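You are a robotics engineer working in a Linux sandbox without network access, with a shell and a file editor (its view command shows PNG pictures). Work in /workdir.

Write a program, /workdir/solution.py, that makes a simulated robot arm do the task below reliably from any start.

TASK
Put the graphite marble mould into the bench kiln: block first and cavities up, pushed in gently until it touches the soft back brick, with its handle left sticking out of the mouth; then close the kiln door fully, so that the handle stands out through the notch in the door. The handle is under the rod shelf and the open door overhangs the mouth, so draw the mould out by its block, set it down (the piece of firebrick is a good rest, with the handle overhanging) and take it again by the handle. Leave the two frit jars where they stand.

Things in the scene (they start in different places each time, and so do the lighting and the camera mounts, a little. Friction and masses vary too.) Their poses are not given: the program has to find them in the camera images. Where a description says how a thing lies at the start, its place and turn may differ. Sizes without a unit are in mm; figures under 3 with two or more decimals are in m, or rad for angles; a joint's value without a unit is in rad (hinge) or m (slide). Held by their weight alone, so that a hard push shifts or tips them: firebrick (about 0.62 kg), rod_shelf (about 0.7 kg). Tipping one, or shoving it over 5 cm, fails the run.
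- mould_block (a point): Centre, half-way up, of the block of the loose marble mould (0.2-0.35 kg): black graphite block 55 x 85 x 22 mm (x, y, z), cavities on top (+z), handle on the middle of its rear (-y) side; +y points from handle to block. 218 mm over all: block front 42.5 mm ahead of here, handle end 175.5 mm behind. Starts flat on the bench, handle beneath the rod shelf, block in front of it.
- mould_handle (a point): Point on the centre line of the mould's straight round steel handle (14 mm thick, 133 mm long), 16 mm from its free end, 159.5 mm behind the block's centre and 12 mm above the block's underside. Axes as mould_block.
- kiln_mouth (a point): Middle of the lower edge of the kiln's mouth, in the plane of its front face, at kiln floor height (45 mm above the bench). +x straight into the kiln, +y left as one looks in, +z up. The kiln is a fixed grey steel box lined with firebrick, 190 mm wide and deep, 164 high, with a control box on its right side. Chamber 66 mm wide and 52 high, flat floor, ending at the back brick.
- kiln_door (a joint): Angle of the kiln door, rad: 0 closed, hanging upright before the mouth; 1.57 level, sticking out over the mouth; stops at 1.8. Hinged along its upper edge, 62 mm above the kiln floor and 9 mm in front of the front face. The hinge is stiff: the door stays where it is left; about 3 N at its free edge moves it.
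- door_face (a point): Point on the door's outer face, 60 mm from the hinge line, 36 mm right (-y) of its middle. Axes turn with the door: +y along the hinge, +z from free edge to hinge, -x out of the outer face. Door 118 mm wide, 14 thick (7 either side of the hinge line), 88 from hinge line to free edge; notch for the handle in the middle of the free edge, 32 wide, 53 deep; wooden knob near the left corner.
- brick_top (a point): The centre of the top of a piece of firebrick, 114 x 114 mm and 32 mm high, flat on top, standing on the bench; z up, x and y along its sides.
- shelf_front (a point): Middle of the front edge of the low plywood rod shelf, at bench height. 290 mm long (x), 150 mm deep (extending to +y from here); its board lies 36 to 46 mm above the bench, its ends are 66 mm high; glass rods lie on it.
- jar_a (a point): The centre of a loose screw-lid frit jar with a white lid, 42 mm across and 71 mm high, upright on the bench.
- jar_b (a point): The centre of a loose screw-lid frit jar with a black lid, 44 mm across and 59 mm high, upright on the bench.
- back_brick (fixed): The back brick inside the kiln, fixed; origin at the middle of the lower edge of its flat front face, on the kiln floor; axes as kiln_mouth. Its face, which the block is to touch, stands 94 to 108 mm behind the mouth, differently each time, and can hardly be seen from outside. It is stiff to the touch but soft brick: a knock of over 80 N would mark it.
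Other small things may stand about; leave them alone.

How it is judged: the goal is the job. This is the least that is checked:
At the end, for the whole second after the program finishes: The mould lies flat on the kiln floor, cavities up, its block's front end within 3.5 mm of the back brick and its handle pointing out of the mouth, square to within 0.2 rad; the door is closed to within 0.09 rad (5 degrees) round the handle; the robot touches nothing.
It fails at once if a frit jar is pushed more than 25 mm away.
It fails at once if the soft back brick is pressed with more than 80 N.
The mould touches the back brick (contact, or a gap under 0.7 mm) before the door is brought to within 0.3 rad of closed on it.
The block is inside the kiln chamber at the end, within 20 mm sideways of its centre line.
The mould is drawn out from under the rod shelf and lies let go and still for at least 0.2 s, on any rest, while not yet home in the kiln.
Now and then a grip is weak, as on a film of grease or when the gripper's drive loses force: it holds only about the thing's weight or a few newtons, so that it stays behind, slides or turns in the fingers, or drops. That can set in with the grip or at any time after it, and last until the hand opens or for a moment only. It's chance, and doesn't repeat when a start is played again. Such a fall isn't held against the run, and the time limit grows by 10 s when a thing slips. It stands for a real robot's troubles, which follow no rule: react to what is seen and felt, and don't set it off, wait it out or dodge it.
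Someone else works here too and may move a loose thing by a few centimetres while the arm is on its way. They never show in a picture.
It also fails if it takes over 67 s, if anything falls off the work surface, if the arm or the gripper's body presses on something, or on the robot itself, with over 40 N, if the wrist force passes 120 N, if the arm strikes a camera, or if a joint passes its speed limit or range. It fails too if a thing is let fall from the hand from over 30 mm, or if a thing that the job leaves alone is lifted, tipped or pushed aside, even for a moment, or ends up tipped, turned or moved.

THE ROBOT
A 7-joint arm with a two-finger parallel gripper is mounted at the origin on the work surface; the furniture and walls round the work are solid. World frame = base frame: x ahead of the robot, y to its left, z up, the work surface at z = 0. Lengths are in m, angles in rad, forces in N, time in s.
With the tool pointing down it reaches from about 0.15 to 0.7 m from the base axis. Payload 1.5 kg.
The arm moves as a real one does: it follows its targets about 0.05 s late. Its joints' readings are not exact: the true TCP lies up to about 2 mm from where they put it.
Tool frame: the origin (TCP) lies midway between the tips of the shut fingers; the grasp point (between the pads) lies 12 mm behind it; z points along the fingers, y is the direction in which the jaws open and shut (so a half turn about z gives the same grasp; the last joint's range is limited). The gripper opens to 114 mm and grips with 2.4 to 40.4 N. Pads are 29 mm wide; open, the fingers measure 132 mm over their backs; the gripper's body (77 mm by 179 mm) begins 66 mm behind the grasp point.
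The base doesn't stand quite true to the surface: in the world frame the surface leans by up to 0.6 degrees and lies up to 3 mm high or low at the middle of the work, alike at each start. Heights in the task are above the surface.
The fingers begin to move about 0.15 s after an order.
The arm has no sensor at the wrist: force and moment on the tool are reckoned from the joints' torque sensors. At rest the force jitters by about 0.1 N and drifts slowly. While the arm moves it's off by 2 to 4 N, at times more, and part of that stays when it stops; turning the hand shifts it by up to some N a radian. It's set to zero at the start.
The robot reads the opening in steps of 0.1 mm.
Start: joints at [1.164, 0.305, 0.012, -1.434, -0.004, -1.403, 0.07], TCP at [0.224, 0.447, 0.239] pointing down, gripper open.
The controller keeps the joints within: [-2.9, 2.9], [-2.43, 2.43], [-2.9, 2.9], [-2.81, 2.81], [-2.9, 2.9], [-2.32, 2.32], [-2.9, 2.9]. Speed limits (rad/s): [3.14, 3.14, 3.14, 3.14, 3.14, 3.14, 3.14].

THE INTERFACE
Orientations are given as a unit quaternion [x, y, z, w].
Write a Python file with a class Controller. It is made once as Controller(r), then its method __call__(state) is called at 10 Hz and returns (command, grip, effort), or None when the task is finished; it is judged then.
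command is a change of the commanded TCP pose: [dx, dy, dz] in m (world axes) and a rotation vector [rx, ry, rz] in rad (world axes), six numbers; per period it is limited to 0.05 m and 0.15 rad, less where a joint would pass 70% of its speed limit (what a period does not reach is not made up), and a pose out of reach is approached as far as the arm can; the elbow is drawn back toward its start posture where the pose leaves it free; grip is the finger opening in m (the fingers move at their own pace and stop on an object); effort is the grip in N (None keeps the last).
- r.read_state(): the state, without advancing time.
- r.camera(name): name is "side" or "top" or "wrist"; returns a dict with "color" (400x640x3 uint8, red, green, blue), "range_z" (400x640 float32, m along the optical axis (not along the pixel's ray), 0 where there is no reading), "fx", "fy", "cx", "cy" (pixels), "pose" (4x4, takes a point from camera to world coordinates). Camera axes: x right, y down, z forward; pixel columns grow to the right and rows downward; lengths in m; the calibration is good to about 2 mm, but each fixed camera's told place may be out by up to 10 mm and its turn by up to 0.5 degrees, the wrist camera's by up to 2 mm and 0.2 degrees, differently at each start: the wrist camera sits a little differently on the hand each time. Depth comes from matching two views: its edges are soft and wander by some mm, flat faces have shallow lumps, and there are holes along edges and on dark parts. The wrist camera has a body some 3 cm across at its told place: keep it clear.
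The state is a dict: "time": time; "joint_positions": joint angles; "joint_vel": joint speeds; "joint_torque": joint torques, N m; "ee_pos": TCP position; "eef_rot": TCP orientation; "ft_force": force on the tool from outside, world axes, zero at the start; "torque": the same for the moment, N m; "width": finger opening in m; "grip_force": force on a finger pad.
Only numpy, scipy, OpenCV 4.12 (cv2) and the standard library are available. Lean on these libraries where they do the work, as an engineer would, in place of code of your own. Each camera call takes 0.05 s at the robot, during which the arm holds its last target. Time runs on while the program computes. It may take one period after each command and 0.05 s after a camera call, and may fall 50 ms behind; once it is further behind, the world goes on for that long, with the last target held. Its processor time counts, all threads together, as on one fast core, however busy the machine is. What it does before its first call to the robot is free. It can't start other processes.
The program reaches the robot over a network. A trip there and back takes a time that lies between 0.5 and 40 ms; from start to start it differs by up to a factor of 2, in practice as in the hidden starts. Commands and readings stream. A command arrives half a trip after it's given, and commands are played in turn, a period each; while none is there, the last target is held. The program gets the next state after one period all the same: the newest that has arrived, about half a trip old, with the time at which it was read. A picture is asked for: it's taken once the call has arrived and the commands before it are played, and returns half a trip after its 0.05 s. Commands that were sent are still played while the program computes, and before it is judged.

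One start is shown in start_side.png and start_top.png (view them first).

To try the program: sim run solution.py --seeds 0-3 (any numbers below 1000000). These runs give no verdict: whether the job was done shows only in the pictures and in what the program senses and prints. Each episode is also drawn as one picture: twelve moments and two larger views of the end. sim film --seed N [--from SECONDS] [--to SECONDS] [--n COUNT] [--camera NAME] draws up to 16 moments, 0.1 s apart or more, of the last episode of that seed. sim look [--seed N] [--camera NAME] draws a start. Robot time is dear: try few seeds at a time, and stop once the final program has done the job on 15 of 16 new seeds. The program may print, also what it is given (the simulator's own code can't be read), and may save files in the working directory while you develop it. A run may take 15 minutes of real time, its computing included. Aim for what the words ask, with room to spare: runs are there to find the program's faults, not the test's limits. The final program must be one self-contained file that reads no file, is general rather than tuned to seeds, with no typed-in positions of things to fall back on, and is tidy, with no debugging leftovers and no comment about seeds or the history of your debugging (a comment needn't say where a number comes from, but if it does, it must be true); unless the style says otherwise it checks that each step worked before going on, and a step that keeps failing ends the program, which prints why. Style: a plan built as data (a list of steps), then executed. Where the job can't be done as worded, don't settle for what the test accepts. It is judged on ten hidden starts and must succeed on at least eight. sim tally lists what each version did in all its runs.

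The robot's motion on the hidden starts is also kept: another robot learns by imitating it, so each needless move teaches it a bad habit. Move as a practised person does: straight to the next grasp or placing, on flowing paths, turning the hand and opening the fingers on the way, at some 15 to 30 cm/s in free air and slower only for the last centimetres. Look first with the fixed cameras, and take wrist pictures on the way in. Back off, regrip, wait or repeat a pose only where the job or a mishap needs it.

View /workdir/start_side.png

View /workdir/start_top.png

```bash
cd /workdir; ls -la; sim --help; sim run --help; sim look --help; sim film --help; python3 -V; nproc
```

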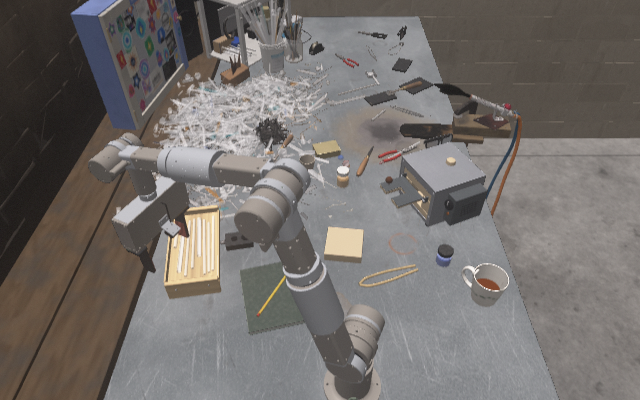

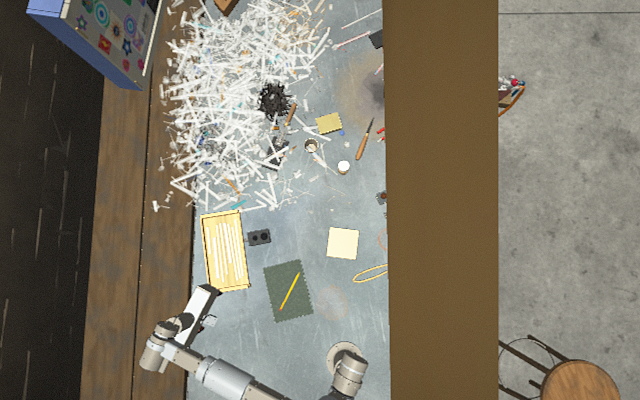

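```text
total 848
drwxr-xr-x  3 agent agent   4096 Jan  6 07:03 .
drwxr-xr-x 23 root  root    4096 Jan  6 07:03 ..
drwxr-xr-x  2 agent agent   4096 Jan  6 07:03 pics
-rw-r--r--  1 agent agent 386796 Jan  1  1970 start_side.png
-rw-r--r--  1 agent agent 465374 Jan  1  1970 start_top.png
usage: sim [-h] {run,look,film,tally} ...

positional arguments:
  {run,look,film,tally}

options:
  -h, --help            show this help message and exit
usage: sim run [-h] [--seeds SEEDS] [--film] program

positional arguments:
  program

options:
  -h, --help     show this help message and exit
  --seeds SEEDS
  --film
usage: sim look [-h] [--seed SEED] [--camera CAMERA]

options:
  -h, --help       show this help message and exit
  --seed SEED
  --camera CAMERA
usage: sim film [-h] [--seed SEED] [--from START] [--to STOP] [--n N]
                [--camera CAMERA]

options:
  -h, --help       show this help message and exit
  --seed SEED
  --from START
  --to STOP
  --n N
  --camera CAMERA
Python 3.13.15
4
```

```bash
cd /workdir; mkdir -p dev data; cat > dev/grab.py <<'E'
import numpy as np, pickle, os, time
class Controller:
    def __init__(s, r):
        s.r=r
    def __call__(s, st):
        d={n:s.r.camera(n) for n in ("side","top","wrist")}
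        d['state']=st
        i=0
        while os.path.exists(f'/workdir/data/g{i}.pkl'): i+=1
        pickle.dump(d,open(f'/workdir/data/g{i}.pkl','wb'))
        print(i,st)
        for n in ("side","top","wrist"): print(n,{k:v for k,v in d[n].items() if k not in('color','range_z')})
        return None
E
sim run dev/grab.py --seeds 0-5; ls -la data pics; sim tally
```

```text
seed 0: ran (1.48 s)
  peaks (forces smoothed over 0.04 s; joint_speed as a share of its limit): {'wrist_N': 0.14, 'joint_speed': 0.0}
  printed:
    3 {'time': 0.0, 'joint_positions': array([ 1.16309054e+00,  3.04896688e-01,  1.46774135e-02, -1.43392241e+00,
            1.31289939e-03, -1.40276109e+00,  6.85398765e-02]), 'joint_vel': array([-0.00656108, -0.00109854, -0.00102018,  0.00064395,  0.00614473,
            0.00210426, -0.00324512]), 'joint_torque': array([ -0.042102  , -20.00486053,  -0.55180596,  10.56762099,
            -0.47439742,  -0.31106826,   0.02541948]), 'ee_pos': array([0.22185907, 0.44811482, 0.23823997]), 'eef_rot': array([ 0.85033627,  0.52623198, -0.00164518, -0.00232751]), 'ft_force': array([0., 0., 0.]), 'torque': array([-0.00402182, -0.00260146, -0.00604945]), 'grip_force': 0.0, 'width': 0.11424}
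    side {'fx': 465.7873825210426, 'fy': 465.7873825210426, 'cx': 321.5095207176738, 'cy': 201.89176380982073, 'pose': array([[ 0.0044085 , -0.68952209,  0.72425124, -0.51718569],
           [-0.99984857,  0.00915323,  0.01480038,  0.05877574],
           [-0.01683442, -0.72420682, -0.68937732,  1.10381407],
           [ 0.        ,  0.        ,  0.        ,  1.        ]])}
    top {'fx': 354.45578261862715, 'fy': 354.45578261862715, 'cx': 317.9925275675534, 'cy': 208.74173432381883, 'pose': array([[-2.03501109e-04, -9.91695579e-01,  1.28607298e-01,
             4.00791214e-01],
           [-9.99997638e-01, -7.64612268e-05, -2.17193654e-03,
             1.10723172e-01],
           [ 2.16373333e-03, -1.28607436e-01, -9.91693222e-01,
             1.40488212e+00],
           [ 0.00000000e+00,  0.00000000e+00,  0.00000000e+00,
             1.00000000e+00]])}
    wrist {'fx': 312.20411306694564, 'fy': 312.20411306694564, 'cx': 315.890208299678, 'cy': 199.2453716766376, 'pose': array([[ 0.89487394, -0.43244198, -0.11042896,  0.26169747],
           [-0.44627693, -0.87036448, -0.20809271,  0.50300472],
           [-0.00612542,  0.23549864, -0.97185537,  0.40282921],
           [ 0.        ,  0.        ,  0.        ,  1.        ]])}
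seed 1: ran (1.5 s)
  peaks (forces smoothed over 0.04 s; joint_speed as a share of its limit): {'wrist_N': 0.14, 'joint_speed': 0.0}
  printed:
    2 {'time': 0.0, 'joint_positions': array([ 1.16309353e+00,  3.04899430e-01,  1.46732414e-02, -1.43392539e+00,
            1.31374450e-03, -1.40275318e+00,  6.85339633e-02]), 'joint_vel': array([-0.0063839 , -0.00064856,  0.00129151,  0.00169215,  0.00629683,
            0.00118455, -0.00289798]), 'joint_torque': array([ -0.03910426, -19.98255446,  -0.54108262,  10.59417387,
            -0.45452745,  -0.30250117,   0.02507022]), 'ee_pos': array([0.2218597 , 0.44811588, 0.23823759]), 'eef_rot': array([ 0.85033502,  0.526234  , -0.00164418, -0.00232799]), 'ft_force': array([0., 0., 0.]), 'torque': array([ 0.00596966, -0.0136583 ,  0.00404095]), 'grip_force': 0.0, 'width': 0.11424}
    side {'fx': 465.7873825210426, 'fy': 465.7873825210426, 'cx': 321.5095207176738, 'cy': 201.89176380982073, 'pose': array([[-0.00277121, -0.70648771,  0.70771988, -0.49957839],
           [-0.99998558,  0.00521319,  0.00128848,  0.06336443],
           [-0.00459978, -0.70770611, -0.70649197,  1.1275593 ],
           [ 0.        ,  0.        ,  0.        ,  1.        ]])}
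    top {'fx': 354.45578261862715, 'fy': 354.45578261862715, 'cx': 317.9925275675534, 'cy': 208.74173432381883, 'pose': array([[-0.01908646, -0.99433959,  0.10452028,  0.39564833],
           [-0.9998147 ,  0.01871985, -0.00448753,  0.10153835],
           [ 0.00250552, -0.10458657, -0.99451263,  1.39720855],
           [ 0.        ,  0.        ,  0.        ,  1.        ]])}
    wrist {'fx': 312.20411306694564, 'fy': 312.20411306694564, 'cx': 315.890208299678, 'cy': 199.2453716766376, 'pose': array([[ 0.89481412, -0.43254857, -0.11049623,  0.26175083],
           [-0.44639629, -0.87030972, -0.20806571,  0.50297592],
           [-0.00616741,  0.23550524, -0.97185351,  0.40283011],
           [ 0.        ,  0.        ,  0.        ,  1.        ]])}
seed 2: ran (1.48 s)
  peaks (forces smoothed over 0.04 s; joint_speed as a share of its limit): {'wrist_N': 0.14, 'joint_speed': 0.0}
  printed:
    1 {'time': 0.0, 'joint_positions': array([ 1.16309756e+00,  3.04899532e-01,  1.46751655e-02, -1.43392269e+00,
            1.31048962e-03, -1.40275078e+00,  6.85359570e-02]), 'joint_vel': array([-0.00459411, -0.00016513,  0.00070942, -0.00023939,  0.00614725,
            0.0005663 , -0.00327253]), 'joint_torque': array([-4.25044145e-02, -2.00030289e+01, -5.74420802e-01,  1.05673777e+01,
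           -4.68286431e-01, -3.09554384e-01,  1.29193584e-03]), 'ee_pos': array([0.22185878, 0.44811856, 0.23823858]), 'eef_rot': array([ 0.85033387,  0.52623588, -0.00164139, -0.00232838]), 'ft_force': array([0., 0., 0.]), 'torque': array([ 0.00150344,  0.00784353, -0.00427188]), 'grip_force': 0.0, 'width': 0.11424}
    side {'fx': 465.7873825210426, 'fy': 465.7873825210426, 'cx': 321.5095207176738, 'cy': 201.89176380982073, 'pose': array([[ 0.02963317, -0.68553881,  0.72743276, -0.4933774 ],
           [-0.99936466, -0.0059016 ,  0.03514905,  0.06077369],
           [-0.01980302, -0.72801217, -0.68527814,  1.12337787],
           [ 0.        ,  0.        ,  0.        ,  1.        ]])}
    top {'fx': 354.45578261862715, 'fy': 354.45578261862715, 'cx': 317.9925275675534, 'cy': 208.74173432381883, 'pose': array([[-0.02985452, -0.99145369,  0.12699717,  0.38530515],
           [-0.99952919,  0.03051153,  0.00323085,  0.09211896],
           [-0.00707812, -0.12684092, -0.99189782,  1.43051409],
           [ 0.        ,  0.        ,  0.        ,  1.        ]])}
    wrist {'fx': 312.20411306694564, 'fy': 312.20411306694564, 'cx': 315.890208299678, 'cy': 199.2453716766376, 'pose': array([[ 0.89487394, -0.43244198, -0.11042896,  0.26169558],
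           [-0.44627693, -0.87036448, -0.20809271,  0.50300657],
           [-0.00612542,  0.23549864, -0.97185537,  0.40282709],
           [ 0.        ,  0.        ,  0.        ,  1.        ]])}
seed 3: ran (1.49 s)
  peaks (forces smoothed over 0.04 s; joint_speed as a share of its limit): {'wrist_N': 0.14, 'joint_speed': 0.0}
  printed:
    0 {'time': 0.0, 'joint_positions': array([ 1.16309466e+00,  3.04898994e-01,  1.46721774e-02, -1.43392303e+00,
            1.31777100e-03, -1.40275476e+00,  6.85369004e-02]), 'joint_vel': array([-5.22657902e-03,  7.40075708e-05, -2.55816403e-04,  4.27236762e-05,
            5.56022938e-03, -4.72408520e-04, -3.43053569e-03]), 'joint_torque': array([-1.98579396e-02, -1.99935034e+01, -5.62775049e-01,  1.05470066e+01,
           -4.68866349e-01, -2.96607381e-01,  2.97255958e-02]), 'ee_pos': array([0.22185859, 0.44811667, 0.23823856]), 'eef_rot': array([ 0.85033594,  0.52623251, -0.00164475, -0.00232983]), 'ft_force': array([0., 0., 0.]), 'torque': array([-0.00397307, -0.00552328, -0.00844606]), 'grip_force': 0.0, 'width': 0.11424}
    side {'fx': 465.7873825210426, 'fy': 465.7873825210426, 'cx': 321.5095207176738, 'cy': 201.89176380982073, 'pose': array([[ 0.06178983, -0.6868049 ,  0.72421064, -0.51772262],
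           [-0.99767357, -0.06343855,  0.02495983,  0.06010161],
           [ 0.02880034, -0.72406808, -0.68912695,  1.12068439],
           [ 0.        ,  0.        ,  0.        ,  1.        ]])}
    top {'fx': 354.45578261862715, 'fy': 354.45578261862715, 'cx': 317.9925275675534, 'cy': 208.74173432381883, 'pose': array([[-1.22887694e-02, -9.93648008e-01,  1.11859830e-01,
             4.00111561e-01],
           [-9.99923700e-01,  1.23522955e-02, -1.25138410e-04,
             9.19386533e-02],
           [-1.25738214e-03, -1.11852832e-01, -9.93723987e-01,
             1.42464128e+00],
           [ 0.00000000e+00,  0.00000000e+00,  0.00000000e+00,
             1.00000000e+00]])}
    wrist {'fx': 312.20411306694564, 'fy': 312.20411306694564, 'cx': 315.890208299678, 'cy': 199.2453716766376, 'pose': array([[ 0.89483697, -0.43250816, -0.11046945,  0.26172423],
           [-0.44635069, -0.87033249, -0.2080683 ,  0.50299127],
           [-0.00615392,  0.23549533, -0.971856  ,  0.40282986],
           [ 0.        ,  0.        ,  0.        ,  1.        ]])}
seed 4: ran (1.5 s)
  peaks (forces smoothed over 0.04 s; joint_speed as a share of its limit): {'wrist_N': 0.14, 'joint_speed': 0.0}
  printed:
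    5 {'time': 0.0, 'joint_positions': array([ 1.16309424e+00,  3.04899556e-01,  1.46743207e-02, -1.43392063e+00,
            1.31436857e-03, -1.40275496e+00,  6.85304083e-02]), 'joint_vel': array([-5.69974717e-03, -1.13479705e-03, -5.72963831e-04,  9.29708869e-04,
            6.02493689e-03,  2.21139930e-05, -3.43367726e-03]), 'joint_torque': array([-3.44994940e-02, -2.00210813e+01, -5.70926410e-01,  1.05714684e+01,
           -4.79013656e-01, -2.80188897e-01, -4.11170671e-03]), 'ee_pos': array([0.22185926, 0.44811754, 0.23823922]), 'eef_rot': array([ 0.85033366,  0.52623621, -0.00164329, -0.00232921]), 'ft_force': array([0., 0., 0.]), 'torque': array([ 0.01568785, -0.01126767,  0.01684695]), 'grip_force': 0.0, 'width': 0.11424}
    side {'fx': 465.7873825210426, 'fy': 465.7873825210426, 'cx': 321.5095207176738, 'cy': 201.89176380982073, 'pose': array([[ 0.02645308, -0.68872024,  0.72454445, -0.50980235],
           [-0.9995207 , -0.02988267,  0.00808729,  0.06326926],
           [ 0.01608144, -0.72441111, -0.68918063,  1.12875529],
           [ 0.        ,  0.        ,  0.        ,  1.        ]])}
    top {'fx': 354.45578261862715, 'fy': 354.45578261862715, 'cx': 317.9925275675534, 'cy': 208.74173432381883, 'pose': array([[-0.03487413, -0.99066401,  0.13179007,  0.39837201],
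           [-0.99938582,  0.03411668, -0.00800169,  0.10015266],
           [ 0.00343075, -0.13198818, -0.99124535,  1.39199747],
           [ 0.        ,  0.        ,  0.        ,  1.        ]])}
    wrist {'fx': 312.20411306694564, 'fy': 312.20411306694564, 'cx': 315.890208299678, 'cy': 199.2453716766376, 'pose': array([[ 0.89481412, -0.43254857, -0.11049623,  0.26175125],
           [-0.44639629, -0.87030972, -0.20806571,  0.50297537],
           [-0.00616741,  0.23550524, -0.97185351,  0.40283017],
           [ 0.        ,  0.        ,  0.        ,  1.        ]])}
seed 5: ran (1.49 s)
  peaks (forces smoothed over 0.04 s; joint_speed as a share of its limit): {'wrist_N': 0.14, 'joint_speed': 0.0}
  printed:
    4 {'time': 0.0, 'joint_positions': array([ 1.16309488e+00,  3.04896384e-01,  1.46735428e-02, -1.43392759e+00,
            1.31493689e-03, -1.40275872e+00,  6.85295022e-02]), 'joint_vel': array([-0.00594372, -0.00167079,  0.00035175,  0.00062506,  0.00609431,
           -0.00126335, -0.00413618]), 'joint_torque': array([ -0.02519569, -20.02649908,  -0.55048254,  10.53673925,
            -0.48303884,  -0.31509406,   0.03452225]), 'ee_pos': array([0.22185758, 0.44811389, 0.23823825]), 'eef_rot': array([ 0.85033346,  0.52623652, -0.00164644, -0.00232712]), 'ft_force': array([0., 0., 0.]), 'torque': array([-0.0013258 ,  0.00354876,  0.00568869]), 'grip_force': 0.0, 'width': 0.11424}
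    side {'fx': 465.7873825210426, 'fy': 465.7873825210426, 'cx': 321.5095207176738, 'cy': 201.89176380982073, 'pose': array([[ 0.0383868 , -0.69905913,  0.71403276, -0.48977125],
           [-0.99909458, -0.01373279,  0.04026708,  0.05359891],
           [-0.01834341, -0.71493198, -0.69895334,  1.11469507],
           [ 0.        ,  0.        ,  0.        ,  1.        ]])}
    top {'fx': 354.45578261862715, 'fy': 354.45578261862715, 'cx': 317.9925275675534, 'cy': 208.74173432381883, 'pose': array([[-0.0228894 , -0.99006685,  0.13872168,  0.37289809],
           [-0.99973624,  0.02240764, -0.00503379,  0.09901122],
           [ 0.00187536, -0.13880031, -0.99031861,  1.42447985],
           [ 0.        ,  0.        ,  0.        ,  1.        ]])}
    wrist {'fx': 312.20411306694564, 'fy': 312.20411306694564, 'cx': 315.890208299678, 'cy': 199.2453716766376, 'pose': array([[ 0.89483697, -0.43250816, -0.11046945,  0.26172307],
           [-0.44635069, -0.87033249, -0.2080683 ,  0.50299238],
           [-0.00615392,  0.23549533, -0.971856  ,  0.40282844],
           [ 0.        ,  0.        ,  0.        ,  1.        ]])}
6 run
data:
total 31520
drwxr-xr-x 2 agent agent    4096 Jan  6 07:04 .
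drwxr-xr-x 5 agent agent    4096 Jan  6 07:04 ..
-rw-r--r-- 1 agent agent 5377801 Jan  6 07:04 g0.pkl
-rw-r--r-- 1 agent agent 5377801 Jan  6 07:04 g1.pkl
-rw-r--r-- 1 agent agent 5377801 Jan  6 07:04 g2.pkl
-rw-r--r-- 1 agent agent 5377801 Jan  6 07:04 g3.pkl
-rw-r--r-- 1 agent agent 5377801 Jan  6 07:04 g4.pkl
-rw-r--r-- 1 agent agent 5377801 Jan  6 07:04 g5.pkl

pics:
total 8
drwxr-xr-x 2 agent agent 4096 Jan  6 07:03 .
drwxr-xr-x 5 agent agent 4096 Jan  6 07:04 ..
version 1, dev/grab.py: 6 runs, on seeds 0-5; peak wrist force 0 N, highest fall 0 mm, largest shift of a thing to be left alone 0 mm
The program as it stands hasn't run.
```

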